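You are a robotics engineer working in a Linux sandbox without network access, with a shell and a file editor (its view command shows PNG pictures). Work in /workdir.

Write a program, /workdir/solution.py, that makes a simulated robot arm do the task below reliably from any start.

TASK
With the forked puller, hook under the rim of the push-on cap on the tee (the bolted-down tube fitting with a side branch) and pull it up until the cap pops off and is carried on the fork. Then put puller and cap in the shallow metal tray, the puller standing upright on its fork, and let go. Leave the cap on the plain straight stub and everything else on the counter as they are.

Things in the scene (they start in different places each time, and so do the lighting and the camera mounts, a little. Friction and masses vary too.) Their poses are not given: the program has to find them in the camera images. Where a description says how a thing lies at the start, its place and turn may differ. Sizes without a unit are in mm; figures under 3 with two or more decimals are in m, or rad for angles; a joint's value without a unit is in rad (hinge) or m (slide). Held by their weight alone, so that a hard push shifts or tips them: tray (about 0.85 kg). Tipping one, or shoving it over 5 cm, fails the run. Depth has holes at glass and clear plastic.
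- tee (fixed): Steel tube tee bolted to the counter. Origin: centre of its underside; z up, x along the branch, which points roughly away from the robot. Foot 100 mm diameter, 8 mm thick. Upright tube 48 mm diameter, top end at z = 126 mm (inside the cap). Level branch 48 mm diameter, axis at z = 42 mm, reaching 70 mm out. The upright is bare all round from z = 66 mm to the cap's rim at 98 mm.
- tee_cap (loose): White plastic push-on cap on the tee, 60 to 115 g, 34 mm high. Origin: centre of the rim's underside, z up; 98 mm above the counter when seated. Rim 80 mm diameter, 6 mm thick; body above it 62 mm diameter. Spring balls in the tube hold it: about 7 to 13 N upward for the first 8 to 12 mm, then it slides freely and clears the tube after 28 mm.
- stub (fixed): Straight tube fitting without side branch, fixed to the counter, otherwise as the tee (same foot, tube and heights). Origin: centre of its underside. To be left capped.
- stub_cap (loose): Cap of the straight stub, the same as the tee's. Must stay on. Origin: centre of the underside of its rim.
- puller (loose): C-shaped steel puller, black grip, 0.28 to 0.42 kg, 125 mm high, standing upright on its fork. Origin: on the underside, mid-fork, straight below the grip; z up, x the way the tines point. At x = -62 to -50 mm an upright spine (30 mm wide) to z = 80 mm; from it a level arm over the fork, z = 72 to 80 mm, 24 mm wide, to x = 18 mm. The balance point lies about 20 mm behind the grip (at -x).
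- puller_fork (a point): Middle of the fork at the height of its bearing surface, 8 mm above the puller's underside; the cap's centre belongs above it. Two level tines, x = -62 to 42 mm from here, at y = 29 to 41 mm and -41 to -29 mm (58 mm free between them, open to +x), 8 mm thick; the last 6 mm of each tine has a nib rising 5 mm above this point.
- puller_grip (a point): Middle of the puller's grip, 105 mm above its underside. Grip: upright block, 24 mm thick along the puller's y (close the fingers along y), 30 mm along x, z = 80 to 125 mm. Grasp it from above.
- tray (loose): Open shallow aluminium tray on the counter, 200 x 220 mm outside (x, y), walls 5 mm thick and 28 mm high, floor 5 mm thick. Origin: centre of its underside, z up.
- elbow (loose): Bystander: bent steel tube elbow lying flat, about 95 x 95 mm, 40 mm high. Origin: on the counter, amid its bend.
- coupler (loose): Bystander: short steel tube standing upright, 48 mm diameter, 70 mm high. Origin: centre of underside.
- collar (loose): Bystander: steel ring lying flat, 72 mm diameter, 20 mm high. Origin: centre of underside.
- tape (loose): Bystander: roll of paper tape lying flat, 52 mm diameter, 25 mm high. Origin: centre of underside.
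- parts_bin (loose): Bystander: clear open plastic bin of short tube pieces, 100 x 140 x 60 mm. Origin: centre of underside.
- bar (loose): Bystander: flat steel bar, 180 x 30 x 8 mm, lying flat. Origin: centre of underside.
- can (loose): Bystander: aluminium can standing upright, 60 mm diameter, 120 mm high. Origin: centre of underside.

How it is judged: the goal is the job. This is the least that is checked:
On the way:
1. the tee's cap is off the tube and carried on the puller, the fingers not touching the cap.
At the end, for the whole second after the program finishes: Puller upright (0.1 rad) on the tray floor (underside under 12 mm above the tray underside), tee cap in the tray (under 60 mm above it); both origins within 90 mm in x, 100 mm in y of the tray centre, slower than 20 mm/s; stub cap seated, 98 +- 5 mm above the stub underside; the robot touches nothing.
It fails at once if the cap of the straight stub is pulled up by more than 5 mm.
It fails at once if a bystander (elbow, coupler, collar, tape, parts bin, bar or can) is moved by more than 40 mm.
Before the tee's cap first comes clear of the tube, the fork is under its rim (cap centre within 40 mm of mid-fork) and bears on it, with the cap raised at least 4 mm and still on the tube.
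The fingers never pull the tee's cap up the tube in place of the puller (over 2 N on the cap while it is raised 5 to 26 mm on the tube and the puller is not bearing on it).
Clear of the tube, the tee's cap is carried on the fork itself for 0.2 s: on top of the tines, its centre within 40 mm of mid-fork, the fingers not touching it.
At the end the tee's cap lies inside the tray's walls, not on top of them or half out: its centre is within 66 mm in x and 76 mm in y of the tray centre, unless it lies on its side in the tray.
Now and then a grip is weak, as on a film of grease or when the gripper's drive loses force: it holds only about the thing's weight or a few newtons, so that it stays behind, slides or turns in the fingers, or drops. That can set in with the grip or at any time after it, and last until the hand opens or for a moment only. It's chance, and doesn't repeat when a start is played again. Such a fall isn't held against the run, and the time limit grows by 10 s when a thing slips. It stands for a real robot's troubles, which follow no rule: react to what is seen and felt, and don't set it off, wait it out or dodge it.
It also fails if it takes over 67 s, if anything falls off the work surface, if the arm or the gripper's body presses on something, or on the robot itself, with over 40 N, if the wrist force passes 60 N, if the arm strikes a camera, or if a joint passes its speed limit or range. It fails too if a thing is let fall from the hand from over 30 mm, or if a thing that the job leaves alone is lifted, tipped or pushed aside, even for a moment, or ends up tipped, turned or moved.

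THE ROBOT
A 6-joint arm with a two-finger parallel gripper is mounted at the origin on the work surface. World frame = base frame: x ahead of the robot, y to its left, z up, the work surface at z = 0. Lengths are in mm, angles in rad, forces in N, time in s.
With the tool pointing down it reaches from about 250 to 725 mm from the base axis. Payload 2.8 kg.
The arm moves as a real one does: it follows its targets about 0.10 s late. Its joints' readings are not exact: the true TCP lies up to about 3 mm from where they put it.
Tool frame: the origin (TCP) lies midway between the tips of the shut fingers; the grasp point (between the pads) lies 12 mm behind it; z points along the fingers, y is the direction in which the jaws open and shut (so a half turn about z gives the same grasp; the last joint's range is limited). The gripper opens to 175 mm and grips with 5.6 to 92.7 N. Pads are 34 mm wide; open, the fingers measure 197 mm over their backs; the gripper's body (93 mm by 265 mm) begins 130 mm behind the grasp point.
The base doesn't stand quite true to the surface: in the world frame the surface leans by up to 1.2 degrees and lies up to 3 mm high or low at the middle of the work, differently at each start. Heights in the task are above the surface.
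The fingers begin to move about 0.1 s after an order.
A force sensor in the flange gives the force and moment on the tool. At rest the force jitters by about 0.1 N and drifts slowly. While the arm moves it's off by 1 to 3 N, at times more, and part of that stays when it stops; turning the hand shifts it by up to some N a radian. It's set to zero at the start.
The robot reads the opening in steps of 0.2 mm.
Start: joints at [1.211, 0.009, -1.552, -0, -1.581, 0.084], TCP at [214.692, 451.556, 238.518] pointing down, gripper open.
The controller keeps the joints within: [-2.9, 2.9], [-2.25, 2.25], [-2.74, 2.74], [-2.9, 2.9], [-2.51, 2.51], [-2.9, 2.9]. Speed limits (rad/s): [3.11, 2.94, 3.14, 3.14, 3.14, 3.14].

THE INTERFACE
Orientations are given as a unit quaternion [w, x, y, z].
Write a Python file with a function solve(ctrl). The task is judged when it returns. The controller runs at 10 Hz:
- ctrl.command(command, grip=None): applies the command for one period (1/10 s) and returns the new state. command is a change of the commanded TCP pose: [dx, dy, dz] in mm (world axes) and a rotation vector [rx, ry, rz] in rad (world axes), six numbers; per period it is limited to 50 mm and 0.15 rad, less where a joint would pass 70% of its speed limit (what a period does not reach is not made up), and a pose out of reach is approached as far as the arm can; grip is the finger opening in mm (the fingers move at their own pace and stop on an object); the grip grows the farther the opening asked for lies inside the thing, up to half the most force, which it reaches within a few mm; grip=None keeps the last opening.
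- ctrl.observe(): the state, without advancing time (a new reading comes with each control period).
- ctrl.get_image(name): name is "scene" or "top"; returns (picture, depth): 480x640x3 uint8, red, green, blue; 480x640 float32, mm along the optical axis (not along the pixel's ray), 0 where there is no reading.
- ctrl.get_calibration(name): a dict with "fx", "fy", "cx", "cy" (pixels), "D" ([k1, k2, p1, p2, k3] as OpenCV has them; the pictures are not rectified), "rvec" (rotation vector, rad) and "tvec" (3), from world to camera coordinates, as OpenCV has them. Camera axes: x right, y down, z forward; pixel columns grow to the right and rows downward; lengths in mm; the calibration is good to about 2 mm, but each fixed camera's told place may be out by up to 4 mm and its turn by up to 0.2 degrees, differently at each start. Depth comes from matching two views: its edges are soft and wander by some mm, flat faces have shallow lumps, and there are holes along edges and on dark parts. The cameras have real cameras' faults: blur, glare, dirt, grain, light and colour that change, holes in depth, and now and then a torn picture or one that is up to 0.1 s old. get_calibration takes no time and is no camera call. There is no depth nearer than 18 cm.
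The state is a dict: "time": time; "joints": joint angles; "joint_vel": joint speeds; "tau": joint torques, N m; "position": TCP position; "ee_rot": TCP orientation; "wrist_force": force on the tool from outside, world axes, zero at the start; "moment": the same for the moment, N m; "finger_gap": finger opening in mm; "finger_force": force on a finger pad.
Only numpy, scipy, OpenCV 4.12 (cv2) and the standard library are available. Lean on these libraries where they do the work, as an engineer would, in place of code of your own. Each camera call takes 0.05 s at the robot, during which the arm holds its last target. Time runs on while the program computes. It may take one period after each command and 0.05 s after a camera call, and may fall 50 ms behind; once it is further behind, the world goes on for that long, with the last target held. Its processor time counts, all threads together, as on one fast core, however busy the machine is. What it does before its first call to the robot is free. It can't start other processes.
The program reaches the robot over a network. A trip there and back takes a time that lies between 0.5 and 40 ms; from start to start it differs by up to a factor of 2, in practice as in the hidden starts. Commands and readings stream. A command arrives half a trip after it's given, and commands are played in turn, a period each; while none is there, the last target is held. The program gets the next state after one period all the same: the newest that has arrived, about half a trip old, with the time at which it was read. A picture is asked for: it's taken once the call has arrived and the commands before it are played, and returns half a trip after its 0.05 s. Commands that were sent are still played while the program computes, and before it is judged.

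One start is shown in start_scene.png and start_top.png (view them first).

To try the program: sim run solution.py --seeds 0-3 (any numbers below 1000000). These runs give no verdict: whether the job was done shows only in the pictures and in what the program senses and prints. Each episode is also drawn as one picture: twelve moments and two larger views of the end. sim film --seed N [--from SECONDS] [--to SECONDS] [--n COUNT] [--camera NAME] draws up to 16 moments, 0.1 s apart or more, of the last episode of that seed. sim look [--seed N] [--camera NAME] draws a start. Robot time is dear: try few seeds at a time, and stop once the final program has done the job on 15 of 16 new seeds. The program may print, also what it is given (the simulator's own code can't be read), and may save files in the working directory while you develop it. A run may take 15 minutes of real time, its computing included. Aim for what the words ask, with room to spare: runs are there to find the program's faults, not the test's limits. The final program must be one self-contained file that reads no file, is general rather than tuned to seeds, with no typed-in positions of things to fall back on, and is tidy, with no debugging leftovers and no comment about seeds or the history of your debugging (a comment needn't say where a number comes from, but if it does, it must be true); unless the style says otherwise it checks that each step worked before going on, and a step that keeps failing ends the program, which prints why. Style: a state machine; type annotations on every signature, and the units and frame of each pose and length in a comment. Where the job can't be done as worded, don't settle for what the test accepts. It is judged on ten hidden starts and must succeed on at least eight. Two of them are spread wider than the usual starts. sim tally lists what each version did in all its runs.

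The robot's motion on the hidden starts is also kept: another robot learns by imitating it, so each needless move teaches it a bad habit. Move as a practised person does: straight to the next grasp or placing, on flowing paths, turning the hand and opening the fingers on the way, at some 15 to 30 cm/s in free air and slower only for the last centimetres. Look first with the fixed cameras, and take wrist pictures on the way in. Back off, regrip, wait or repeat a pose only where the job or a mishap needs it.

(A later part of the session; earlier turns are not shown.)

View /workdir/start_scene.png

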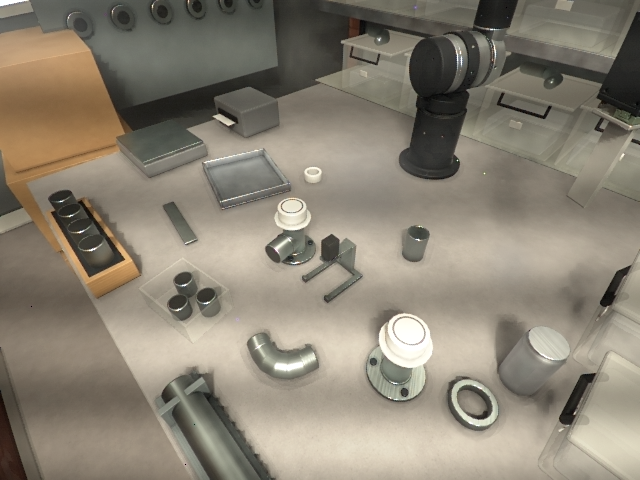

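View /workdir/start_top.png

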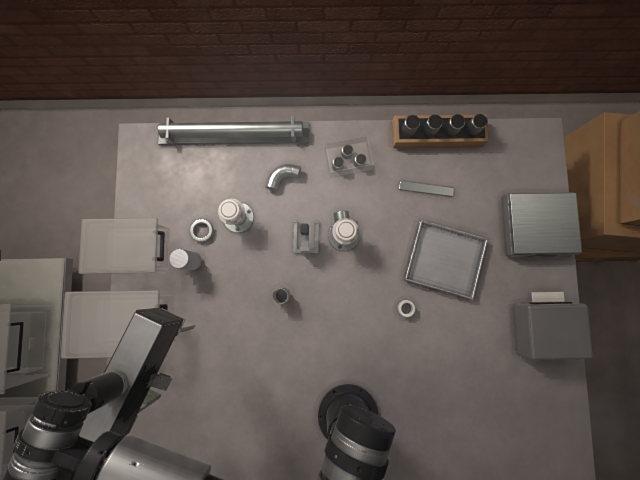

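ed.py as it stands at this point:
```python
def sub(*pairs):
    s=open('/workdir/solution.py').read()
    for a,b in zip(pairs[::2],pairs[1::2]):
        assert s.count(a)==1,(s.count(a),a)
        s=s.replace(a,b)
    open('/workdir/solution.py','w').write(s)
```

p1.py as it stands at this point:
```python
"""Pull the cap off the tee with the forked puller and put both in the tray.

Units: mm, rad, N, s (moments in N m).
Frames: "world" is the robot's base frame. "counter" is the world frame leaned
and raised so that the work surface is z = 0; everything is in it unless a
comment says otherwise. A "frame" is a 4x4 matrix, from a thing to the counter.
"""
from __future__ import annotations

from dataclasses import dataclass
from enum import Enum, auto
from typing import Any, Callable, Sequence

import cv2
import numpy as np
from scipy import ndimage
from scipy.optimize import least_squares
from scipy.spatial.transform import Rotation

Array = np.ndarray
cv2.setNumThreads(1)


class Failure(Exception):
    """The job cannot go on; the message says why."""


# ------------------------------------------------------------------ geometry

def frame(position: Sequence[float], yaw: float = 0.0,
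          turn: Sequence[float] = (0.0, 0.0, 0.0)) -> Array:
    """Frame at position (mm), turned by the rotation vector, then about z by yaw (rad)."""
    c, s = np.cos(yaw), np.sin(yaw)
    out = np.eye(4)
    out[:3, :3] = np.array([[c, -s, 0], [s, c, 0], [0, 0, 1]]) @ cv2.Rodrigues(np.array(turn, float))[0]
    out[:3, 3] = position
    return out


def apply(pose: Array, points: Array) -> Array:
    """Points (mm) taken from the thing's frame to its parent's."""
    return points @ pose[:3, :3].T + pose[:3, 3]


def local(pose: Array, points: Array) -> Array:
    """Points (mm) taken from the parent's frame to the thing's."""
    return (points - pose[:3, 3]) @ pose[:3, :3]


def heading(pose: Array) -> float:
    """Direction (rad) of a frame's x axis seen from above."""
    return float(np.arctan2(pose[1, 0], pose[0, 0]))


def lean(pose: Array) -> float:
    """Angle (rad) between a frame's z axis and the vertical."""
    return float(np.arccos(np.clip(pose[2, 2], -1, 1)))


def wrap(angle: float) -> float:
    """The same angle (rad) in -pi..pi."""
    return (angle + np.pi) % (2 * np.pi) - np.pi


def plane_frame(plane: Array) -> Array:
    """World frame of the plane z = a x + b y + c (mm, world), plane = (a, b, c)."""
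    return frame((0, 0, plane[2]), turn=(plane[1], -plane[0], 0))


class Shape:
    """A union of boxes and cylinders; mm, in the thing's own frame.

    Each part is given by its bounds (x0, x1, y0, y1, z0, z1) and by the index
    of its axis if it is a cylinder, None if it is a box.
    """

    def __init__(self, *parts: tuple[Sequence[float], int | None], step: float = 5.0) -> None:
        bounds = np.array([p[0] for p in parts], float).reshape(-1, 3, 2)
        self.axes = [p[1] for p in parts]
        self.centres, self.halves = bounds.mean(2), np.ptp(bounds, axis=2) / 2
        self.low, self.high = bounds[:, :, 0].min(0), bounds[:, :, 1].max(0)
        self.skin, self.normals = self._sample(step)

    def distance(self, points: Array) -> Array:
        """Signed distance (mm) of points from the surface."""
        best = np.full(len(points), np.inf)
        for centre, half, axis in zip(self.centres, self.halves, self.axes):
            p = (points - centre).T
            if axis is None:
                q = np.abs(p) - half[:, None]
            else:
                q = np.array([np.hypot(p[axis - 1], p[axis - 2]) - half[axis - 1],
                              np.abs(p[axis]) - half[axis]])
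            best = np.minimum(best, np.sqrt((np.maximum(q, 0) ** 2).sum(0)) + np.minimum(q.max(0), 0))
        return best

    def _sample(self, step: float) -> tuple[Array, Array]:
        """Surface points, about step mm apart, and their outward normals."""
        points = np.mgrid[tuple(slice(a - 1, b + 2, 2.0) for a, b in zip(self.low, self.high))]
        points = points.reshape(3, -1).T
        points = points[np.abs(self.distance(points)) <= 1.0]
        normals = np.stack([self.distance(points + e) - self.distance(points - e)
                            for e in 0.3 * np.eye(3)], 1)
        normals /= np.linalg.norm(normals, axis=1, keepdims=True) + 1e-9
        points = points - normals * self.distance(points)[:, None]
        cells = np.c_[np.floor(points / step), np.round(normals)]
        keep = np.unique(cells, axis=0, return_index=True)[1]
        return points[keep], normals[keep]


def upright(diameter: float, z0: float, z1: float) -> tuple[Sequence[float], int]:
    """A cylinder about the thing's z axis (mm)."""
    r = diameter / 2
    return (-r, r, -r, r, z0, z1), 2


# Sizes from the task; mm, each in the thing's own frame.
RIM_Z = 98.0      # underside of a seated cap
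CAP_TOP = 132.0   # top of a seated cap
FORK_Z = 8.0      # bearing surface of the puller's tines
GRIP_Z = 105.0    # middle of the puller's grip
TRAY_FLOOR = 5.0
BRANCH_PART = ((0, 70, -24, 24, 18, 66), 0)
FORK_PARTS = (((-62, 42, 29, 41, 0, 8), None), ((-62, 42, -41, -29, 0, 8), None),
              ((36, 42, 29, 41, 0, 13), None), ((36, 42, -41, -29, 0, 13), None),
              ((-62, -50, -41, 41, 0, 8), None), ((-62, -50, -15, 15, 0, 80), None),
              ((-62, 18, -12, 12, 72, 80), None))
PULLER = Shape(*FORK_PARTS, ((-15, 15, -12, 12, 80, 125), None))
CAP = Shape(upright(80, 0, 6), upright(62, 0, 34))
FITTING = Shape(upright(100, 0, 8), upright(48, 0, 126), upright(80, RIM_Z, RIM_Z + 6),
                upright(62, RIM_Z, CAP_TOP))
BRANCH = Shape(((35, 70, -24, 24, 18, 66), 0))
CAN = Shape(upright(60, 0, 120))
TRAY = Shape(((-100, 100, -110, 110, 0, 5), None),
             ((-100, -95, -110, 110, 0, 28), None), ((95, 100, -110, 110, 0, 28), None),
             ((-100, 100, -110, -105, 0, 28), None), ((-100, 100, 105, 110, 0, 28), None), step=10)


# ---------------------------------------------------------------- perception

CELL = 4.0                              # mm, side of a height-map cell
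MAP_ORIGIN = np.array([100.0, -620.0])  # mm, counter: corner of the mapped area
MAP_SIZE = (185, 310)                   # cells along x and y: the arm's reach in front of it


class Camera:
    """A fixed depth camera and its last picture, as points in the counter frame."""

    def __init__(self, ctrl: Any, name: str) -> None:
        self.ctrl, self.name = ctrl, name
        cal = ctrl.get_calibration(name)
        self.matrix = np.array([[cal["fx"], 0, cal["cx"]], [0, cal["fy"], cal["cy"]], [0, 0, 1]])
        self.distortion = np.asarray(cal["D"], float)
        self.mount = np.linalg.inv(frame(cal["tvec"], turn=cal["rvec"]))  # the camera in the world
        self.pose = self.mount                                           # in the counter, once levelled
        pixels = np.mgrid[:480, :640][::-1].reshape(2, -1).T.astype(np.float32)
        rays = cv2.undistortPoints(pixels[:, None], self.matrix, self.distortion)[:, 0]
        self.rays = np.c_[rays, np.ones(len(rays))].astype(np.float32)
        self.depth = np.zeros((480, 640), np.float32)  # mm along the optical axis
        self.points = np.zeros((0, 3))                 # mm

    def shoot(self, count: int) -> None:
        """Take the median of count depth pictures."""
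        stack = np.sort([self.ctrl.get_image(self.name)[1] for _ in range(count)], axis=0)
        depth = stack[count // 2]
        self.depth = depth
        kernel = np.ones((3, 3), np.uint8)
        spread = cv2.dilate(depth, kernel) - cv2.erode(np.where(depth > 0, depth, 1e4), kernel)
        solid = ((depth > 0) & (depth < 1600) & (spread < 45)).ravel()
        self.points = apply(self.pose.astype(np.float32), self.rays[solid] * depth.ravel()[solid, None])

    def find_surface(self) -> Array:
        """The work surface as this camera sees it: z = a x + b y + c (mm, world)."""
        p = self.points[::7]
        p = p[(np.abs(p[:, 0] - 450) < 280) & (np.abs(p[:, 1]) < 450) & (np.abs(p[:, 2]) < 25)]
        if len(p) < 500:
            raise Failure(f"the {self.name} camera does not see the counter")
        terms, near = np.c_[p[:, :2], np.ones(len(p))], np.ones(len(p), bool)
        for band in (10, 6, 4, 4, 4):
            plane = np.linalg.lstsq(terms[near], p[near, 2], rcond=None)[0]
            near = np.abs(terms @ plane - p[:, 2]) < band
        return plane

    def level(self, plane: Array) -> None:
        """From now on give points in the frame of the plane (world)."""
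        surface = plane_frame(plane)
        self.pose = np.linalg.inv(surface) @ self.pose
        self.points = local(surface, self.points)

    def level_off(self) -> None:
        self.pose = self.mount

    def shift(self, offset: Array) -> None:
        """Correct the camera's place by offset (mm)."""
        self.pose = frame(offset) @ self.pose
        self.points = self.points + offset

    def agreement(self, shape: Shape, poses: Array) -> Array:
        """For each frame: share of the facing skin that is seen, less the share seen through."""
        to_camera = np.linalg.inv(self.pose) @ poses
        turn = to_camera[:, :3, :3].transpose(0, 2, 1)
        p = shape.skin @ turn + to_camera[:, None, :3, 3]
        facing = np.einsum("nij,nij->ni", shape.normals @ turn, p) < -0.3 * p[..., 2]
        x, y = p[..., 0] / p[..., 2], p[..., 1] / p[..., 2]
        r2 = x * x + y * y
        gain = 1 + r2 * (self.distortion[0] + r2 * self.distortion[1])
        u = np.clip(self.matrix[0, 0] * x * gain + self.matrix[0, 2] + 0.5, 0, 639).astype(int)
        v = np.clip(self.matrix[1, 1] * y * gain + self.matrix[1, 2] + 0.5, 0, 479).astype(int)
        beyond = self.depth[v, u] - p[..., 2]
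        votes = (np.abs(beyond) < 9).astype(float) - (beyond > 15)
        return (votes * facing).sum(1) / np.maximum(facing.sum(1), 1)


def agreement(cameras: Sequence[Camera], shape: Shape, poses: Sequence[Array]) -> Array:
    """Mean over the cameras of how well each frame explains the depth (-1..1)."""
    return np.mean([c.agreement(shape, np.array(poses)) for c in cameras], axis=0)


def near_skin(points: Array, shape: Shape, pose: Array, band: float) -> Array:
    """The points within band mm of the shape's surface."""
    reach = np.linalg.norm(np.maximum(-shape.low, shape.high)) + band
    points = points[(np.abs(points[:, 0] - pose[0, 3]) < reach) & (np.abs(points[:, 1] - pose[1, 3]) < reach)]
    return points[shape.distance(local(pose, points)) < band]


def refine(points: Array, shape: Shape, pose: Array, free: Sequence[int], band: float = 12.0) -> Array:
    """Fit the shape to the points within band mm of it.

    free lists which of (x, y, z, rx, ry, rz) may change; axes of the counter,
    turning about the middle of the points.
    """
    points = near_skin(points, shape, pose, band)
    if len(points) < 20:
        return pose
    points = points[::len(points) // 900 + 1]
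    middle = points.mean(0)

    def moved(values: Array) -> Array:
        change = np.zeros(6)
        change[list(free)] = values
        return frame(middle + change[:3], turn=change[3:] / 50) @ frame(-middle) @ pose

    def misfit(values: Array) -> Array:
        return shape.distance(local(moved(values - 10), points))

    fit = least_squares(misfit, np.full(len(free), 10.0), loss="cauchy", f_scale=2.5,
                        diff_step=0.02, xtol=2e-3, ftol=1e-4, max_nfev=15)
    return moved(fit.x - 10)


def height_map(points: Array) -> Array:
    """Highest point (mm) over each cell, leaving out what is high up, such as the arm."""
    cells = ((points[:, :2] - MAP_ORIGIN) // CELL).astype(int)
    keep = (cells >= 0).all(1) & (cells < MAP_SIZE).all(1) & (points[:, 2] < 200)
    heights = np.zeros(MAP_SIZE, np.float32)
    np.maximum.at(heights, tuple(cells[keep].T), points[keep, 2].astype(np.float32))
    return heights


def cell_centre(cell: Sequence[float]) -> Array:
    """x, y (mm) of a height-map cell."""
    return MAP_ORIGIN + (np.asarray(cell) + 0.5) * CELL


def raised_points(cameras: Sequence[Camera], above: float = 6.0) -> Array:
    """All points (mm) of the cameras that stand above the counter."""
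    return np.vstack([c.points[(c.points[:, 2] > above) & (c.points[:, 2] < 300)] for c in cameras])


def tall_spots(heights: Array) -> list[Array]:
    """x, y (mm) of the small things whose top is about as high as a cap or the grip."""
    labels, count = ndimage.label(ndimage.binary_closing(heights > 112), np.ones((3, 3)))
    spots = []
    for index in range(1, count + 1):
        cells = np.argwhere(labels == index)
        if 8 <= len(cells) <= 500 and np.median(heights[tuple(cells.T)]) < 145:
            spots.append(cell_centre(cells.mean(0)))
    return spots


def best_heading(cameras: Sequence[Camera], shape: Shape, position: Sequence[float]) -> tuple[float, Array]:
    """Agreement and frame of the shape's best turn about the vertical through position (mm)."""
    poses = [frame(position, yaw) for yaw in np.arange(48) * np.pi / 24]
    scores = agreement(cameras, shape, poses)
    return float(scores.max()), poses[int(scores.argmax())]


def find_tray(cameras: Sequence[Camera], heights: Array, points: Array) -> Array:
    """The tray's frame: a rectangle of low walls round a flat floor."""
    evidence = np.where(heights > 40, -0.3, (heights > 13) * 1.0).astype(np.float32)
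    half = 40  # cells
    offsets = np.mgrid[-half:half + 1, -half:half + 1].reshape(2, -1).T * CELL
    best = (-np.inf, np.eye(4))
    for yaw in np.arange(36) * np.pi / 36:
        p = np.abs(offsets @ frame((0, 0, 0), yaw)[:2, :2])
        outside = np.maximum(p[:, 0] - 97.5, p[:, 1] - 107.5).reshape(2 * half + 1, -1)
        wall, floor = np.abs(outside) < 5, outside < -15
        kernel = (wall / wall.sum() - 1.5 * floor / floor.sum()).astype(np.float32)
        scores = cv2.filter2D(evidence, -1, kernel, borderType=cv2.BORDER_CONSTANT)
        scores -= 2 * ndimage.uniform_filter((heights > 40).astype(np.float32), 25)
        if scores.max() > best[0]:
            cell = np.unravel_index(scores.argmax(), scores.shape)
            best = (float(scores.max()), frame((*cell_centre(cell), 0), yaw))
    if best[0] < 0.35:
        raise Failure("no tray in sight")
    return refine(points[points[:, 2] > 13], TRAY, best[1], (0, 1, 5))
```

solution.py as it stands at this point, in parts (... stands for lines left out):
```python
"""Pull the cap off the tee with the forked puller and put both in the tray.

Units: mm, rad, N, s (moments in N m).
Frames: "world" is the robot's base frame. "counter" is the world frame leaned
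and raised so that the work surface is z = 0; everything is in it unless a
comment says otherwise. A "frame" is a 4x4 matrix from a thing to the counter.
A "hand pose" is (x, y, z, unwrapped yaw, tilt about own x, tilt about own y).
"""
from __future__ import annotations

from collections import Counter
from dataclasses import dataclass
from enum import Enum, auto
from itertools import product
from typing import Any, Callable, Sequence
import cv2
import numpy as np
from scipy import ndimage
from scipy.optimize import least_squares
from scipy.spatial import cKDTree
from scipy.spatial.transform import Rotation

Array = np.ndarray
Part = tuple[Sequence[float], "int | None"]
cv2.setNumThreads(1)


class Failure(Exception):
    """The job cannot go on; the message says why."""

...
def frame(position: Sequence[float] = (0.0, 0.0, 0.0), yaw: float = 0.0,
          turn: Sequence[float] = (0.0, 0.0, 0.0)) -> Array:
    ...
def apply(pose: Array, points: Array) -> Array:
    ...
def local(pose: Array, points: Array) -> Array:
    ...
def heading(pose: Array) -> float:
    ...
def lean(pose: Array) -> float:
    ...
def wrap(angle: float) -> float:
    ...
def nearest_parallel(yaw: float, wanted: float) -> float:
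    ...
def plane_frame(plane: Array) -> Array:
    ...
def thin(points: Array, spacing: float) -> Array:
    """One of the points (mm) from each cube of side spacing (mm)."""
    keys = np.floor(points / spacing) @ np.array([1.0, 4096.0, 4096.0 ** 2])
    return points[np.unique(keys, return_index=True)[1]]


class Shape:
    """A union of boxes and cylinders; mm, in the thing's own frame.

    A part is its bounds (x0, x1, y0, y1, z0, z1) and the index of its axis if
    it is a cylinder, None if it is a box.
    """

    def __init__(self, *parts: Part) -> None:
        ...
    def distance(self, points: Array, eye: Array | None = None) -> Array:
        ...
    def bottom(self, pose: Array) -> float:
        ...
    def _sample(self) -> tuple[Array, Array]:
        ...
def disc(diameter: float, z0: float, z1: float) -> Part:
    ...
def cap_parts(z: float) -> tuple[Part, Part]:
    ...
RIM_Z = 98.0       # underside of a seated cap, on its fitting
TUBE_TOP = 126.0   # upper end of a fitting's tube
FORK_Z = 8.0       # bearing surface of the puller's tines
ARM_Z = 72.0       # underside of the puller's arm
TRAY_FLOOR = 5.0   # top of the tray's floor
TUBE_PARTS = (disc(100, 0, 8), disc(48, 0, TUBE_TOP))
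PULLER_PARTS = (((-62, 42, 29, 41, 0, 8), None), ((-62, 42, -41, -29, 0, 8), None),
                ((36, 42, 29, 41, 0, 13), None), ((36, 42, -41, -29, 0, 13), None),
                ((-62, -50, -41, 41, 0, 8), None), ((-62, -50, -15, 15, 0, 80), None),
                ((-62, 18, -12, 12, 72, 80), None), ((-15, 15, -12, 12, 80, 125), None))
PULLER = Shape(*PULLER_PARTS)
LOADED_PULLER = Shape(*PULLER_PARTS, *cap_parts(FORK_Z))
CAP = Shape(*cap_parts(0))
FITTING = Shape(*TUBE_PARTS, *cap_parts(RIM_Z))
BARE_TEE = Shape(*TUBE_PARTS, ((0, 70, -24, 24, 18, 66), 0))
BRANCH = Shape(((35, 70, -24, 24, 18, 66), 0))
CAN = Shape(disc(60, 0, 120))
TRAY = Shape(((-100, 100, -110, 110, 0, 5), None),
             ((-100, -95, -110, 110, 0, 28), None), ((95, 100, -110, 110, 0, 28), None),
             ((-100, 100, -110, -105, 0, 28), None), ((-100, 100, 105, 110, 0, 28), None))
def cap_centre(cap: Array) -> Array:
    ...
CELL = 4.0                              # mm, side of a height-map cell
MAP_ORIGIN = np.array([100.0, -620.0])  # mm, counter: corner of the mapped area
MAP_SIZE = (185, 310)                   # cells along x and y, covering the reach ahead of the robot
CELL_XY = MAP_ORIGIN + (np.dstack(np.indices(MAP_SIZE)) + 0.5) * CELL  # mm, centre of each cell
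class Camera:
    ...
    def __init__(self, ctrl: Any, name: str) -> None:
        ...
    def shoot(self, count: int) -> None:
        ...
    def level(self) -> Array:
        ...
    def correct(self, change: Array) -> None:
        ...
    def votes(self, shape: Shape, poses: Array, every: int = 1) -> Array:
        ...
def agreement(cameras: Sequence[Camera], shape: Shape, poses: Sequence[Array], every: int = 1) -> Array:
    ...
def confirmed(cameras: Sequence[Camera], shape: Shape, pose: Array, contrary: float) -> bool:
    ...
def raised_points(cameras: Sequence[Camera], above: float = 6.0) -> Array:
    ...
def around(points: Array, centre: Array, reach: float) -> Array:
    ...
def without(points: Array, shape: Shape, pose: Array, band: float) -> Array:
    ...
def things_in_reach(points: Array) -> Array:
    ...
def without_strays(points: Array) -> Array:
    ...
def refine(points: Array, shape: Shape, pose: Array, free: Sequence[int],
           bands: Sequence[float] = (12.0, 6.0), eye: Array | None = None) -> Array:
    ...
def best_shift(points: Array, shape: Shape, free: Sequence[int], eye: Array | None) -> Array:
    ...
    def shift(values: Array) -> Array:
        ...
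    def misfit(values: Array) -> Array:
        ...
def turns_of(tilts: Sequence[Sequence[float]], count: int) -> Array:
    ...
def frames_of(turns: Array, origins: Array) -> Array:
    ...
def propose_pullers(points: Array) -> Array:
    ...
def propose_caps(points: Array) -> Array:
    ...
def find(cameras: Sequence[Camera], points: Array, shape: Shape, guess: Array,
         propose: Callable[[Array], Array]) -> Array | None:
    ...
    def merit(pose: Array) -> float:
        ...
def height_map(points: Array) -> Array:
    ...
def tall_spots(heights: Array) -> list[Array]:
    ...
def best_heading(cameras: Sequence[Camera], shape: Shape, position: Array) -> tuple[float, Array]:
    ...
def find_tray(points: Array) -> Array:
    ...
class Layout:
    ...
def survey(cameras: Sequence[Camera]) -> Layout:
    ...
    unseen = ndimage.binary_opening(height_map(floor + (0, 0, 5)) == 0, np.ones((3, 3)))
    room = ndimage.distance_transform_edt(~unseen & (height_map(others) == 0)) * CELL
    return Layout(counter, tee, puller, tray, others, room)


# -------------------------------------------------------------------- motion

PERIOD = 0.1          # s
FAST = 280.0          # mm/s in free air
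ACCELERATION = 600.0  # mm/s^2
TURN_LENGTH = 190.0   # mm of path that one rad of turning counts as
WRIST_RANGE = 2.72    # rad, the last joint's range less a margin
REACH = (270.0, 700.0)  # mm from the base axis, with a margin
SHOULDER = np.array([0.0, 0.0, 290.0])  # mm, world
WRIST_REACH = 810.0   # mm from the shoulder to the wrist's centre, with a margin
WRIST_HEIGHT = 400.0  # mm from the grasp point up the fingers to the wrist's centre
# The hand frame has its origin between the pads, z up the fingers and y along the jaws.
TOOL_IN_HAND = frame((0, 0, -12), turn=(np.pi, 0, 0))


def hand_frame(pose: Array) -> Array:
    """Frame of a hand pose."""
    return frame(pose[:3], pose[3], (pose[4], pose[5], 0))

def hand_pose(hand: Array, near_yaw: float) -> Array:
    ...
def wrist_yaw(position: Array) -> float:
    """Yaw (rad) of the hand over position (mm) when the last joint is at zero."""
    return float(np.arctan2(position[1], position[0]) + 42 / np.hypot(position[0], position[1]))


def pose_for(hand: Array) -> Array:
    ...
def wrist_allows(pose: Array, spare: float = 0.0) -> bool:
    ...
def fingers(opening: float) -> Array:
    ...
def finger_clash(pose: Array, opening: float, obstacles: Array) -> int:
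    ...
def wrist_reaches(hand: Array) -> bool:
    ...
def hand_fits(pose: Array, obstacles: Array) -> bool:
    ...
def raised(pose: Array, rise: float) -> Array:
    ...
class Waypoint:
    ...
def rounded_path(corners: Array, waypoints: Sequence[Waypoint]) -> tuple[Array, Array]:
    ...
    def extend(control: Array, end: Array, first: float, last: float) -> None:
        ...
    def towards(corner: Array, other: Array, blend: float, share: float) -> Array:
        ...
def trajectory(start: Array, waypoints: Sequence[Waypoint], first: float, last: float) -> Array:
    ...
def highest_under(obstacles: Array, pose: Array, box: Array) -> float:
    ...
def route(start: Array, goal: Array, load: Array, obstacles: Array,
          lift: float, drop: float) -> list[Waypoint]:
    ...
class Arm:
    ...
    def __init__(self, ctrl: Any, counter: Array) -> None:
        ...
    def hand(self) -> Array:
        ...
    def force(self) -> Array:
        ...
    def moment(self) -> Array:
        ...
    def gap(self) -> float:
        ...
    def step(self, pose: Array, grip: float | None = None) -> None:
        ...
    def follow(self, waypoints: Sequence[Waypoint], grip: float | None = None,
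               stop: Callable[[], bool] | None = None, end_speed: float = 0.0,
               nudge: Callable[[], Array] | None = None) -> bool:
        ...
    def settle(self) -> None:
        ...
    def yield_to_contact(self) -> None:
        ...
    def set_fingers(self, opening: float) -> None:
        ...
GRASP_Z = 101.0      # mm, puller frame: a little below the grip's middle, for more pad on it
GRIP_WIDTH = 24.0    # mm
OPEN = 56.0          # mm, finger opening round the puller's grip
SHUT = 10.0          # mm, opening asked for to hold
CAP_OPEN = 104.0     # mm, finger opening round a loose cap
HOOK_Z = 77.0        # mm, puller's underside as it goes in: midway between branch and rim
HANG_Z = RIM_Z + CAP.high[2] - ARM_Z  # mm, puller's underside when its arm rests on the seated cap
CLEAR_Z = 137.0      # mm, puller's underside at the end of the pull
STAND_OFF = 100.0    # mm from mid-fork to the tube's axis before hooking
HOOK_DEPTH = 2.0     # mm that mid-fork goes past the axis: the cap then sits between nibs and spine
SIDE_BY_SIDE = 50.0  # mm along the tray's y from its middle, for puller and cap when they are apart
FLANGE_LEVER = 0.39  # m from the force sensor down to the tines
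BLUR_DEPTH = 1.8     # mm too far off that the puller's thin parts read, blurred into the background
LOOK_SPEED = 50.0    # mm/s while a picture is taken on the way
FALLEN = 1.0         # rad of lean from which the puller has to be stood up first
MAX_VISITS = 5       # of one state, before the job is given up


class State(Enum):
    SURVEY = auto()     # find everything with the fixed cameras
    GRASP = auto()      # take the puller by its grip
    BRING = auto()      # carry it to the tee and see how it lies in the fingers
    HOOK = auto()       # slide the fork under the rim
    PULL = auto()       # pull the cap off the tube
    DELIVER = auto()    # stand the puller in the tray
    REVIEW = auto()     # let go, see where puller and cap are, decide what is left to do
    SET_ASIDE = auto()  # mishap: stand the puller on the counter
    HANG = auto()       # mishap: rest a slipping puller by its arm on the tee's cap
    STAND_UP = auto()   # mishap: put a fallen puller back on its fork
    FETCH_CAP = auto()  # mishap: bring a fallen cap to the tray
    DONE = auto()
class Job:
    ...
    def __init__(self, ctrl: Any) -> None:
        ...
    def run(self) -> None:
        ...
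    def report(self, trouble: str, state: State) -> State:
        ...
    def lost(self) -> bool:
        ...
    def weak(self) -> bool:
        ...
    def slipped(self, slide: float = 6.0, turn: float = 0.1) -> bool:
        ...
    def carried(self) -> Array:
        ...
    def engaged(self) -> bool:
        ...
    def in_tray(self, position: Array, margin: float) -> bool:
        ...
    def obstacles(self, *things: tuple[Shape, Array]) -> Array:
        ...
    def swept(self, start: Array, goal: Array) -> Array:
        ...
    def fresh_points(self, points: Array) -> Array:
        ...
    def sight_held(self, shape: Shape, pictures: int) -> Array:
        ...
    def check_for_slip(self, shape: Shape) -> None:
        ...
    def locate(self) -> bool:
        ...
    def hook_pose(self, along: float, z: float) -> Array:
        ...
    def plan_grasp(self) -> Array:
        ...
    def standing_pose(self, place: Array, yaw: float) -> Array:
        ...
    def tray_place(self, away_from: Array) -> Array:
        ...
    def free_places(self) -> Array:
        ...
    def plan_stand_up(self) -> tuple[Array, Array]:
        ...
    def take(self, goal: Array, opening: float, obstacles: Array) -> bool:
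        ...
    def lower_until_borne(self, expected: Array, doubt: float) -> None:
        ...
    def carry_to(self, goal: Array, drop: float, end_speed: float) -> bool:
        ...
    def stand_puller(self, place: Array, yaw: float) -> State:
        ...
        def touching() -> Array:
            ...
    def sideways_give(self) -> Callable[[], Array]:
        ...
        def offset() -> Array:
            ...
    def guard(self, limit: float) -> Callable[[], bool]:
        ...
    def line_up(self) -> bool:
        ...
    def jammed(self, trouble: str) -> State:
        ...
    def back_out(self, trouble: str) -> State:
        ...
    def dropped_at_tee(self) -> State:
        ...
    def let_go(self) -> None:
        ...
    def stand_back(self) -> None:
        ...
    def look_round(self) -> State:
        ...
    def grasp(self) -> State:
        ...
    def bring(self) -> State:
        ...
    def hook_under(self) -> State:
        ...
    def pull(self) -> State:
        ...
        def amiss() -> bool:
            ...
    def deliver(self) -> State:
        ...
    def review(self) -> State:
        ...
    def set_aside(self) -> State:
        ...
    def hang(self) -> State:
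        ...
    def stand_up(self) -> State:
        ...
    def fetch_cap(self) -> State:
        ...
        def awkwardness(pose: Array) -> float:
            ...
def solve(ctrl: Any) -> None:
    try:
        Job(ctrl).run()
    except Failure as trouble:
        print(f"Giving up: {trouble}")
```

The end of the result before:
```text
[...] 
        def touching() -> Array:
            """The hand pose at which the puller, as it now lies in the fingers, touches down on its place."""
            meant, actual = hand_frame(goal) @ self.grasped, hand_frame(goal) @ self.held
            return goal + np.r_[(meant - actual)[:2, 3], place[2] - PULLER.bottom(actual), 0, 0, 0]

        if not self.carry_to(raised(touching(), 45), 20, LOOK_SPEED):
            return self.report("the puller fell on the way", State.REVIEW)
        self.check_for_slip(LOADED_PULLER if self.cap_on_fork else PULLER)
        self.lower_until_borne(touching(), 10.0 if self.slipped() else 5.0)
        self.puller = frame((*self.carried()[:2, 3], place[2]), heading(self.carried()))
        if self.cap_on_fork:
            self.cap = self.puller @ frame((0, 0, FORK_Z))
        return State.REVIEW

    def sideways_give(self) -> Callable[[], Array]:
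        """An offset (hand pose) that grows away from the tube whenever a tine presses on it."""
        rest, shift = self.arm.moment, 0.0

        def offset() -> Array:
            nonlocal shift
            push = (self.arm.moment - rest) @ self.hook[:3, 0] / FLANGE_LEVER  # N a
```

```bash
cd /workdir; python3 - <<'E'
from ed import sub
s=open('/workdir/solution.py').read()
a=s.index("PERIOD = 0.1");b=s.index("# The hand frame has")
sub(s[a:b],'''PERIOD = 0.1            # s
FAST = 280.0            # mm/s in free air
ACCELERATION = 600.0    # mm/s^2
TURN_LENGTH = 190.0     # mm of path that one rad of yaw counts as
WRIST_RANGE = 2.72      # rad, the last joint's range less a margin
REACH = (270.0, 700.0)  # mm from the base axis, with a margin
ARM_OFFSET = 42.0       # mm that the tool lies beside the plane in which the first joint points
WRIST_REACH = 810.0     # mm from the shoulder to the wrist's centre, with a margin
WRIST_HEIGHT = 400.0    # mm from the grasp point up the fingers to the wrist's centre
SHOULDER = np.array([0.0, 0.0, 290.0])  # mm, world
''',"+ 42 / np.hypot","+ ARM_OFFSET / np.hypot",
'"int | None"]','int | None]',
"# mm too far off that the puller's thin parts read, blurred into the background","# mm too far from the camera that the puller's thin parts read",
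'''    try:
        Job(ctrl).run()
    except Failure as trouble:
        print(f"Giving up: {trouble}")
''','''    job = Job(ctrl)
    try:
        job.run()
    except Failure as trouble:
        print(f"Giving up: {trouble}")
    else:
        puller, cap = (local(job.layout.tray, p[:3, 3]).round() for p in (job.puller, job.cap))
        print(f"Done: puller at {puller}, cap at {cap} (mm, tray frame)")
''',
'''A "hand pose" is (x, y, z, unwrapped yaw, tilt about own x, tilt about own y).''','''A "hand pose" is (x, y, z in mm; unwrapped yaw, tilt about own x and y in rad).''',
'''    """A union of boxes and cylinders; mm''','''    """A union of boxes and cylinders; mm''')
E
awk 'length>120' solution.py; grep -n "print(" solution.py; python3 -m pyflakes solution.py 2>/dev/null; sim run solution.py --seeds 100-115 | grep -v printed
```

```text
791:        print(f"{self.ctrl.observe()['time']:.1f} s: {trouble}; next {state.name}")
1278:        print(f"Giving up: {trouble}")
1281:        print(f"Done: puller at {puller}, cap at {cap} (mm, tray frame)")
seed 100: ran (14.44 s, 0.87 s of it while the program computed)
  peaks (forces smoothed over 0.04 s; joint_speed as a share of its limit): {'wrist_N': 12.06, 'joint_speed': 0.41}
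    Done: puller at [-6.  2.  5.], cap at [-6.  4. 12.] (mm, tray frame)
seed 101: ran (17.12 s, 0.64 s of it while the program computed)
  peaks (forces smoothed over 0.04 s; joint_speed as a share of its limit): {'wrist_N': 10.57, 'joint_speed': 0.5}
    Done: puller at [-7. -6.  4.], cap at [-6. -4. 12.] (mm, tray frame)
seed 102: ran (15.38 s, 0.6 s of it while the program computed)
  peaks (forces smoothed over 0.04 s; joint_speed as a share of its limit): {'wrist_N': 10.81, 'joint_speed': 0.47}
    Done: puller at [ 6. -9.  4.], cap at [ 5. -7. 13.] (mm, tray frame)
seed 103: ran (15.78 s, 1.09 s of it while the program computed)
  peaks (forces smoothed over 0.04 s; joint_speed as a share of its limit): {'wrist_N': 10.89, 'joint_speed': 0.38}
    Done: puller at [ 8. -1.  5.], cap at [ 7.  1. 12.] (mm, tray frame)
seed 104: ran (18.48 s, 0.59 s of it while the program computed)
  peaks (forces smoothed over 0.04 s; joint_speed as a share of its limit): {'wrist_N': 14.83, 'joint_speed': 0.48}
    4.2 s: the puller left the fingers; next REVIEW
    Done: puller at [ 6. -8.  3.], cap at [ 3. -9. 13.] (mm, tray frame)
seed 105: ran (14.8 s, 0.33 s of it while the program computed)
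  peaks (forces smoothed over 0.04 s; joint_speed as a share of its limit): {'wrist_N': 17.77, 'joint_speed': 0.46}
    Done: puller at [12.  2.  4.], cap at [ 8. -1. 13.] (mm, tray frame)
seed 106: ran (15.12 s, 0.34 s of it while the program computed)
  peaks (forces smoothed over 0.04 s; joint_speed as a share of its limit): {'wrist_N': 14.61, 'joint_speed': 0.46}
    Done: puller at [-9. -2.  5.], cap at [-6. -2. 13.] (mm, tray frame)
seed 107: ran (14.22 s, 0.54 s of it while the program computed)
  peaks (forces smoothed over 0.04 s; joint_speed as a share of its limit): {'wrist_N': 16.47, 'joint_speed': 0.21}
    Done: puller at [7. 1. 5.], cap at [ 6.  1. 14.] (mm, tray frame)
seed 108: ran (14.22 s, 0.65 s of it while the program computed)
  peaks (forces smoothed over 0.04 s; joint_speed as a share of its limit): {'wrist_N': 11.49, 'joint_speed': 0.36}
    Done: puller at [-9. -4.  4.], cap at [-7. -1. 14.] (mm, tray frame)
seed 109: ran (16.95 s, 0.66 s of it while the program computed)
  peaks (forces smoothed over 0.04 s; joint_speed as a share of its limit): {'wrist_N': 11.05, 'joint_speed': 0.41}
    Done: puller at [ 5. -7.  3.], cap at [ 3. -7. 13.] (mm, tray frame)
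seed 110: ran (16.52 s, 0.53 s of it while the program computed)
  peaks (forces smoothed over 0.04 s; joint_speed as a share of its limit): {'wrist_N': 11.12, 'joint_speed': 0.44}
    Done: puller at [ 4. -9.  4.], cap at [  5. -10.  12.] (mm, tray frame)
seed 111: ran (15.37 s, 0.38 s of it while the program computed)
  peaks (forces smoothed over 0.04 s; joint_speed as a share of its limit): {'wrist_N': 10.31, 'joint_speed': 0.49}
    Done: puller at [8. 7. 5.], cap at [ 9.  2. 12.] (mm, tray frame)
seed 112: ran (15.71 s, 0.31 s of it while the program computed)
  peaks (forces smoothed over 0.04 s; joint_speed as a share of its limit): {'wrist_N': 9.71, 'joint_speed': 0.49}
    Done: puller at [-10.  -3.   5.], cap at [-8. -3. 14.] (mm, tray frame)
seed 113: ran (14.19 s, 0.29 s of it while the program computed)
  peaks (forces smoothed over 0.04 s; joint_speed as a share of its limit): {'wrist_N': 14.02, 'joint_speed': 0.51}
    Done: puller at [8. 0. 4.], cap at [ 8.  1. 13.] (mm, tray frame)
seed 114: ran (14.72 s, 0.15 s of it while the program computed)
  peaks (forces smoothed over 0.04 s; joint_speed as a share of its limit): {'wrist_N': 17.56, 'joint_speed': 0.38}
    Done: puller at [-9.  1.  6.], cap at [-8.  0. 13.] (mm, tray frame)
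seed 115: ran (17.13 s, 0.95 s of it while the program computed)
  peaks (forces smoothed over 0.04 s; joint_speed as a share of its limit): {'wrist_N': 14.74, 'joint_speed': 0.36}
    Done: puller at [ 8. -7.  4.], cap at [ 7. -9. 13.] (mm, tray frame)
seed 100 drawn, picture: /workdir/pics/film_76_100.png
seed 101 drawn, picture: /workdir/pics/film_76_101.png
seed 102 drawn, picture: /workdir/pics/film_76_102.png
seed 103 drawn, picture: /workdir/pics/film_76_103.png
seed 104 drawn, picture: /workdir/pics/film_76_104.png
seed 105 drawn, picture: /workdir/pics/film_76_105.png
seed 106 drawn, picture: /workdir/pics/film_76_106.png
seed 107 drawn, picture: /workdir/pics/film_76_107.png
seed 108 drawn, picture: /workdir/pics/film_76_108.png
seed 109 drawn, picture: /workdir/pics/film_76_109.png
seed 110 drawn, picture: /workdir/pics/film_76_110.png
seed 111 drawn, picture: /workdir/pics/film_76_111.png
seed 112 drawn, picture: /workdir/pics/film_76_112.png
seed 113 drawn, picture: /workdir/pics/film_76_113.png
seed 114 drawn, picture: /workdir/pics/film_76_114.png
seed 115 drawn, picture: /workdir/pics/film_76_115.png
16 run
```

```bash
cd /workdir; python3 - <<'E'
import cv2,numpy as np
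A=[];B=[]
for s in range(100,116):
    f=cv2.imread(f'pics/film_76_{s}.png');e=f[675:,600:][70:420,90:570].copy();cv2.putText(e,str(s),(5,20),0,.7,(0,255,255),2);A.append(e)
    a,b=(cv2.cvtColor(x,cv2.COLOR_BGR2GRAY) for x in(f[:225,:300],f[450:675,900:]))
    B.append(cv2.resize(np.dstack([b,b,a])[40:,30:],(480,330),interpolation=cv2.INTER_CUBIC))
for n,I in(('e1',A),('e2',B)): cv2.imwrite(n+'.png',np.vstack([np.hstack(I[i:i+4]) for i in range(0,16,4)]))
E
sim film --seed 104 --from 3.2 --to 8 --n 12; sim tally | tail -8
```

View /workdir/e1.png

View /workdir/e2.png

```text
picture: /workdir/pics/part_2_104.png
version 15, dev.py: 1 runs, on seeds 13; peak wrist force 10 N, highest fall 10 mm, largest shift of a thing to be left alone 0 mm
version 16, dev.py: 1 runs, on seeds 23; peak wrist force 14 N, highest fall 2 mm, largest shift of a thing to be left alone 0 mm
version 17, dev.py: 1 runs, on seeds 24; peak wrist force 11 N, highest fall 4 mm, largest shift of a thing to be left alone 0 mm
version 18, dev.py: 1 runs, on seeds 25; peak wrist force 17 N, highest fall 34 mm, largest shift of a thing to be left alone 0 mm
version 19, dev.py: 1 runs, on seeds 13; peak wrist force 19 N, highest fall 7 mm, largest shift of a thing to be left alone 0 mm
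version 20, dev.py: 1 runs, on seeds 25; peak wrist force 30 N, highest fall 8 mm, largest shift of a thing to be left alone 0 mm
version 21, dev.py: 1 runs, on seeds 25; peak wrist force 10 N, highest fall 5 mm, largest shift of a thing to be left alone 0 mm
version 22, solution.py as it stands: 16 runs, on seeds 100-115; peak wrist force 18 N, highest fall 2 mm, largest shift of a thing to be left alone 0 mm
```

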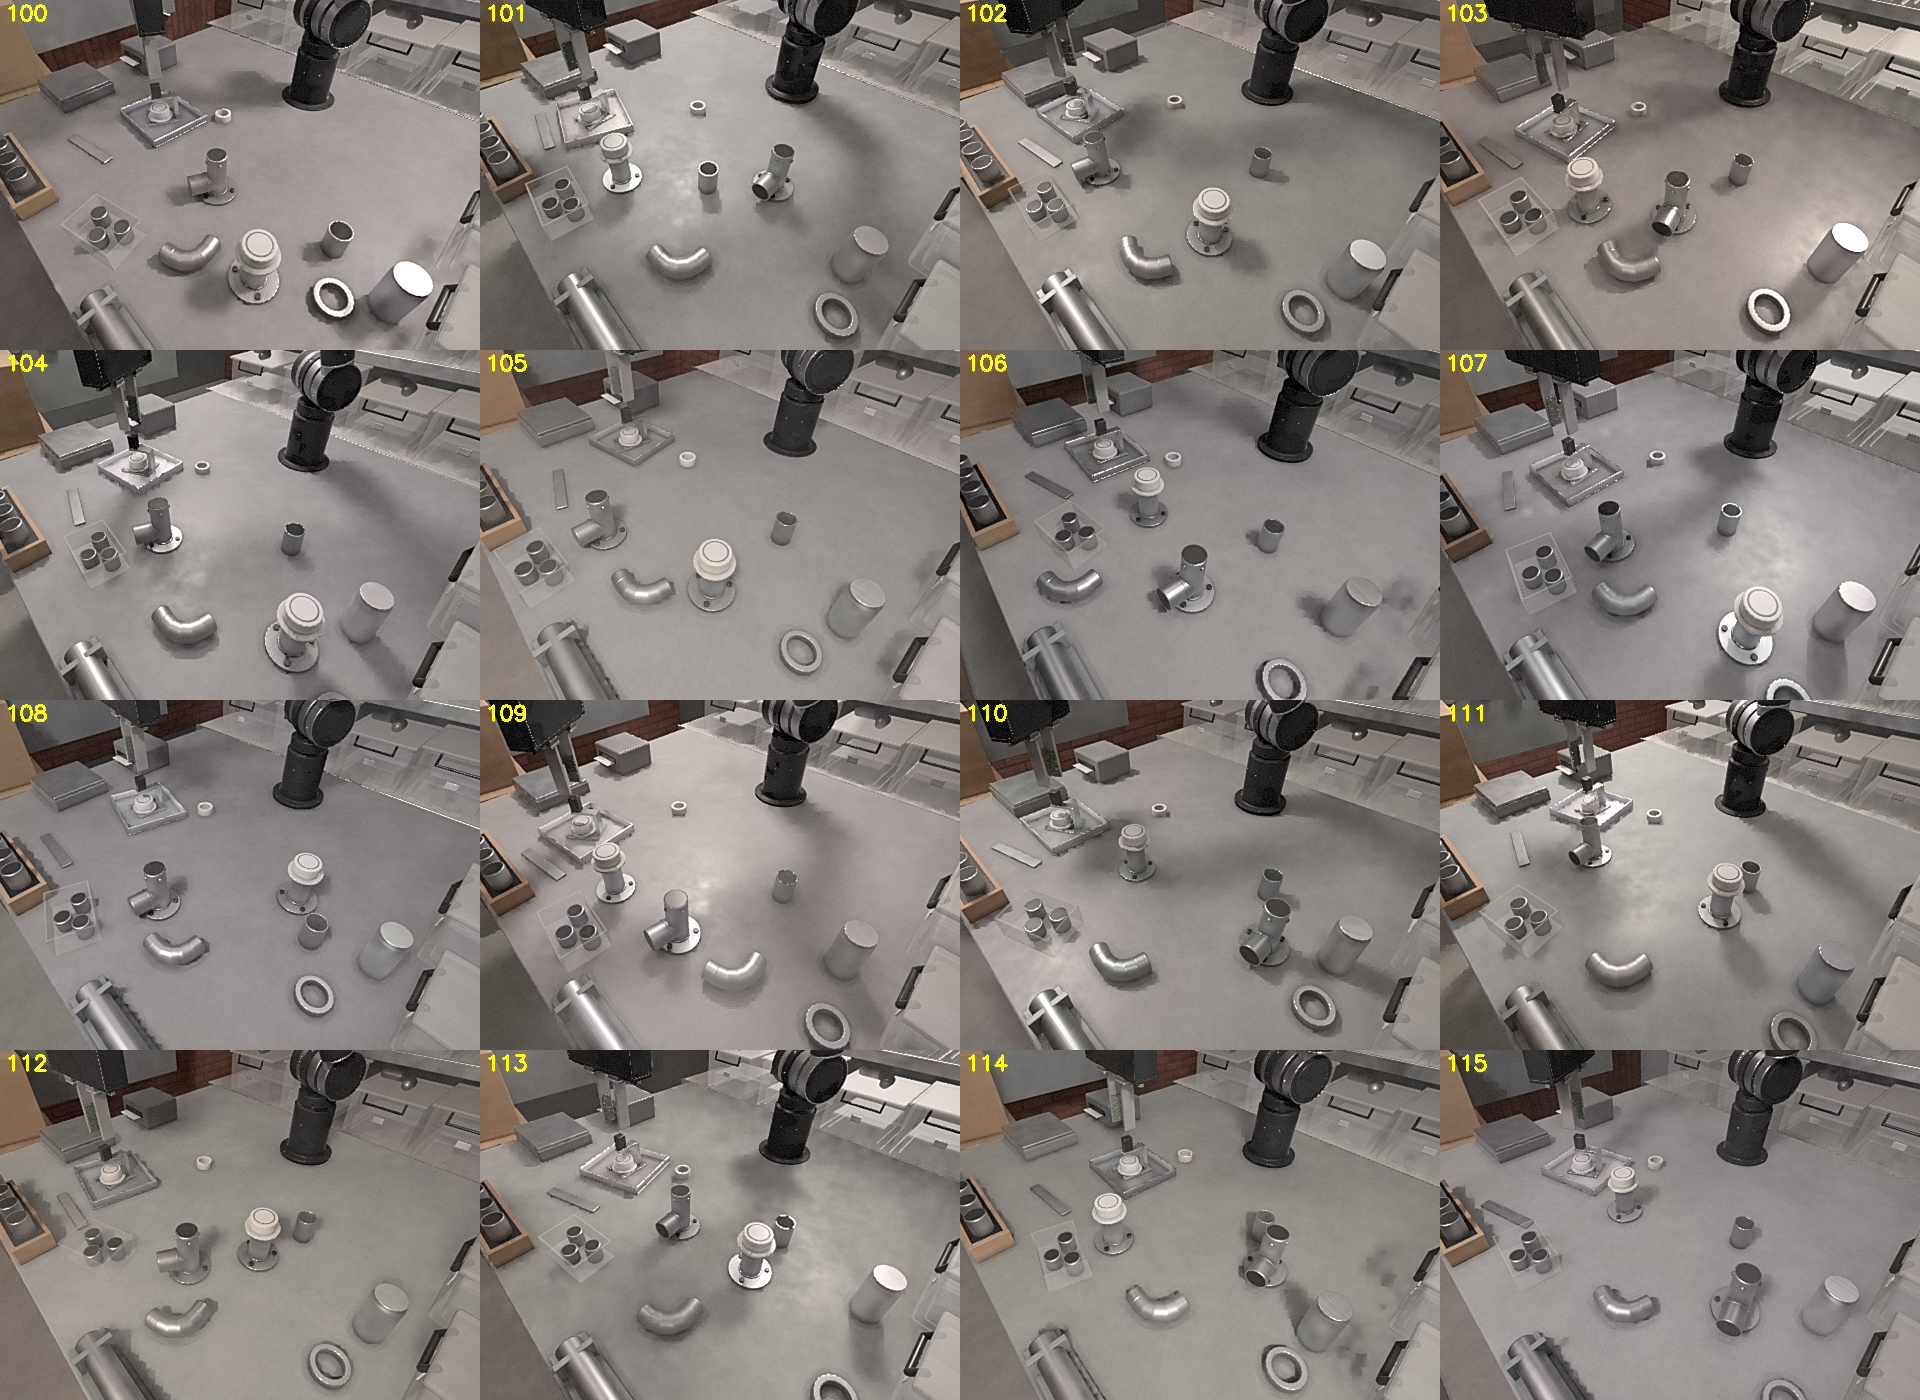

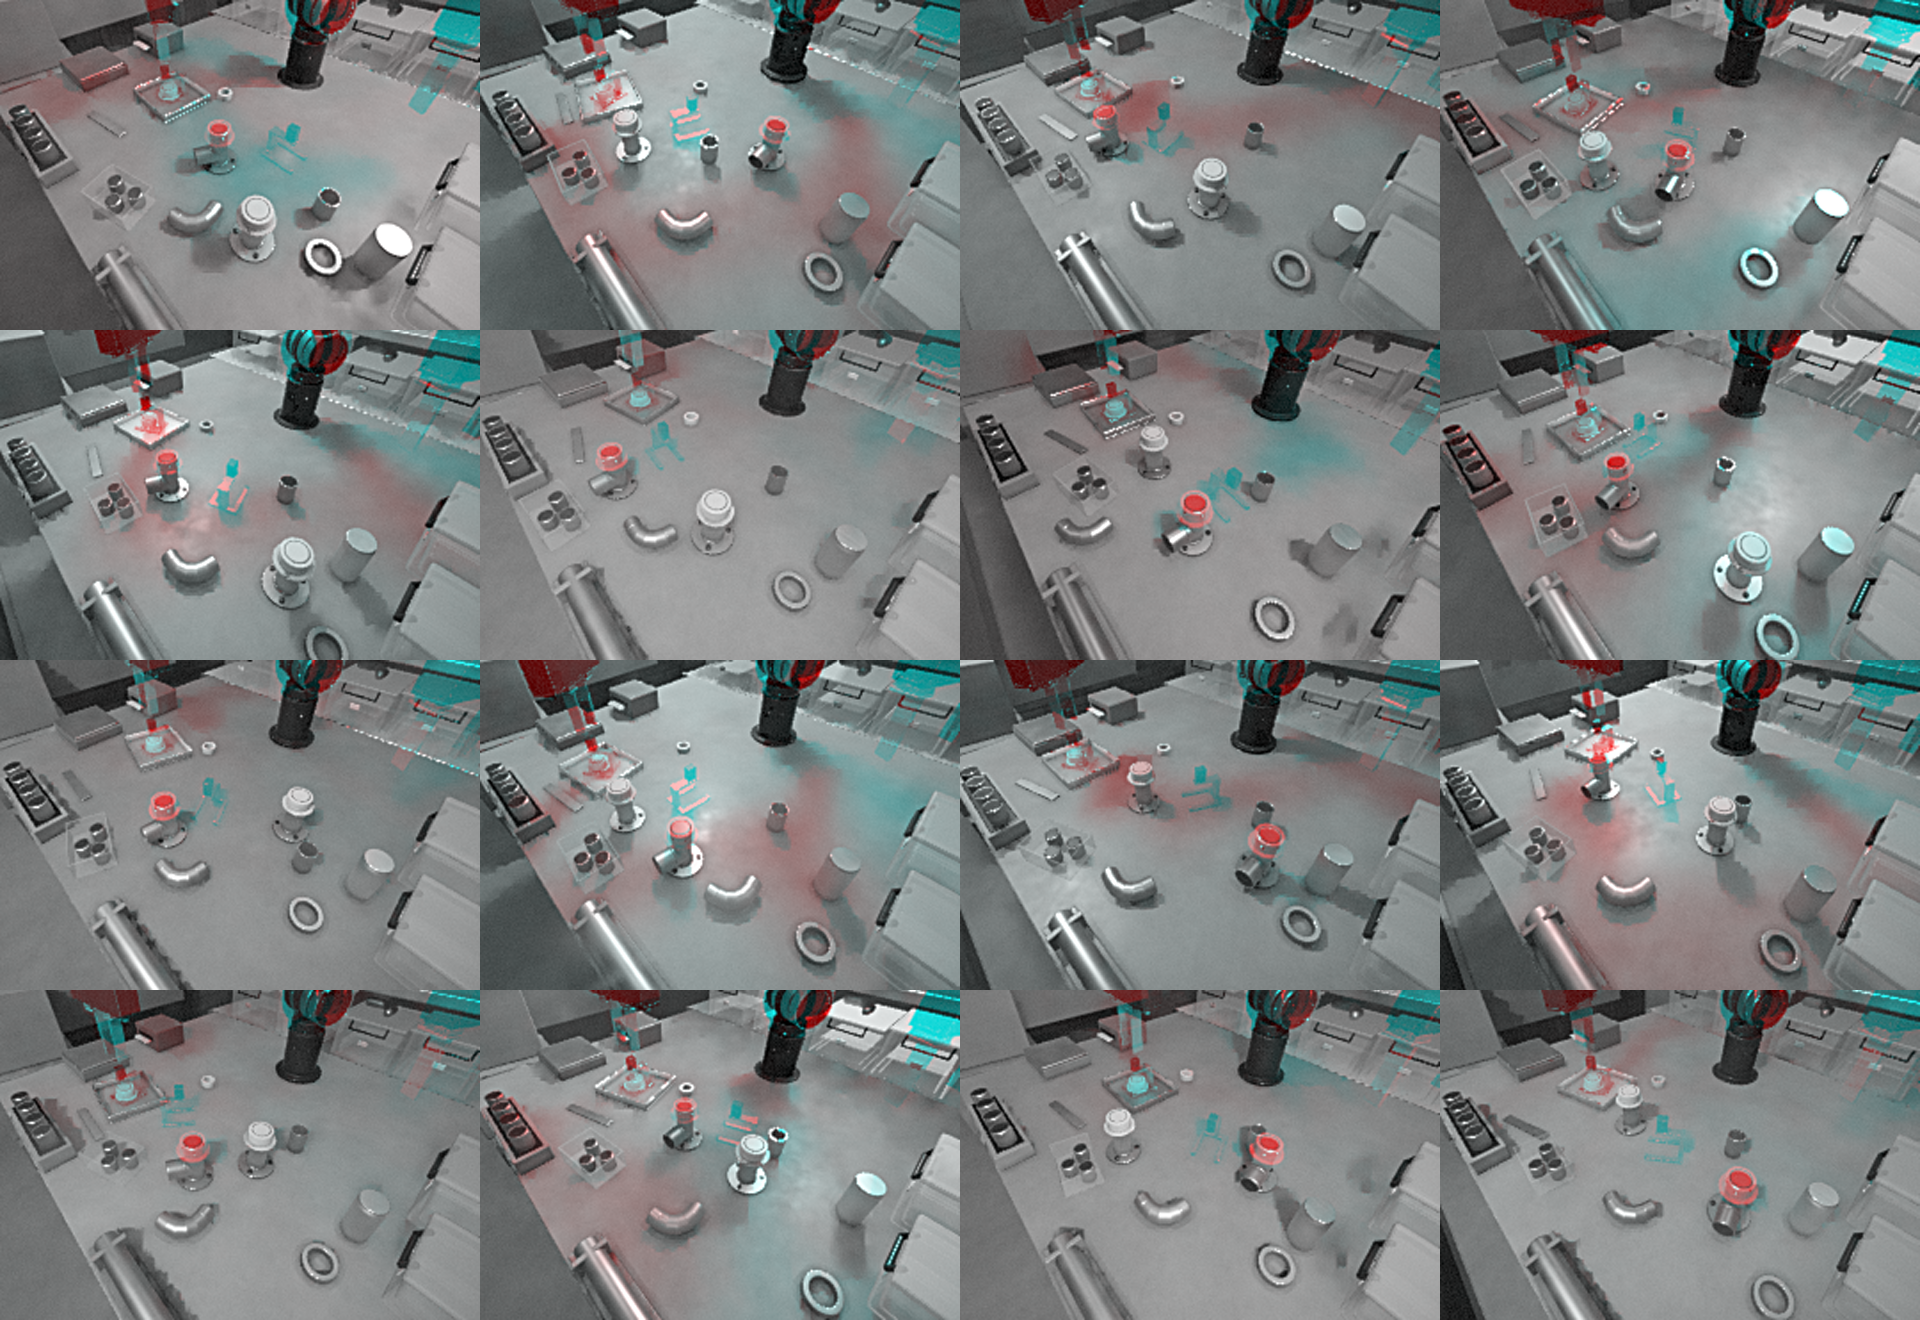

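```bash
cd /workdir; sim tally; grep -n -i "seed\|debug" solution.py
```

```text
versions 1-10: 49 runs
version 11, dev.py: 1 runs, on seeds 21; peak wrist force 13 N, highest fall 51 mm, largest shift of a thing to be left alone 0 mm
version 12, dev.py: 1 runs, on seeds 22; peak wrist force 15 N, highest fall 87 mm, largest shift of a thing to be left alone 6 mm
version 13, dev.py: 1 runs, on seeds 23; peak wrist force 34 N, highest fall 10 mm, largest shift of a thing to be left alone 0 mm
version 14, dev.py: 1 runs, on seeds 24; peak wrist force 27 N, highest fall 2 mm, largest shift of a thing to be left alone 0 mm
version 15, dev.py: 1 runs, on seeds 13; peak wrist force 10 N, highest fall 10 mm, largest shift of a thing to be left alone 0 mm
version 16, dev.py: 1 runs, on seeds 23; peak wrist force 14 N, highest fall 2 mm, largest shift of a thing to be left alone 0 mm
version 17, dev.py: 1 runs, on seeds 24; peak wrist force 11 N, highest fall 4 mm, largest shift of a thing to be left alone 0 mm
version 18, dev.py: 1 runs, on seeds 25; peak wrist force 17 N, highest fall 34 mm, largest shift of a thing to be left alone 0 mm
version 19, dev.py: 1 runs, on seeds 13; peak wrist force 19 N, highest fall 7 mm, largest shift of a thing to be left alone 0 mm
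version 20, dev.py: 1 runs, on seeds 25; peak wrist force 30 N, highest fall 8 mm, largest shift of a thing to be left alone 0 mm
version 21, dev.py: 1 runs, on seeds 25; peak wrist force 10 N, highest fall 5 mm, largest shift of a thing to be left alone 0 mm
version 22, solution.py as it stands: 16 runs, on seeds 100-115; peak wrist force 18 N, highest fall 2 mm, largest shift of a thing to be left alone 0 mm
```

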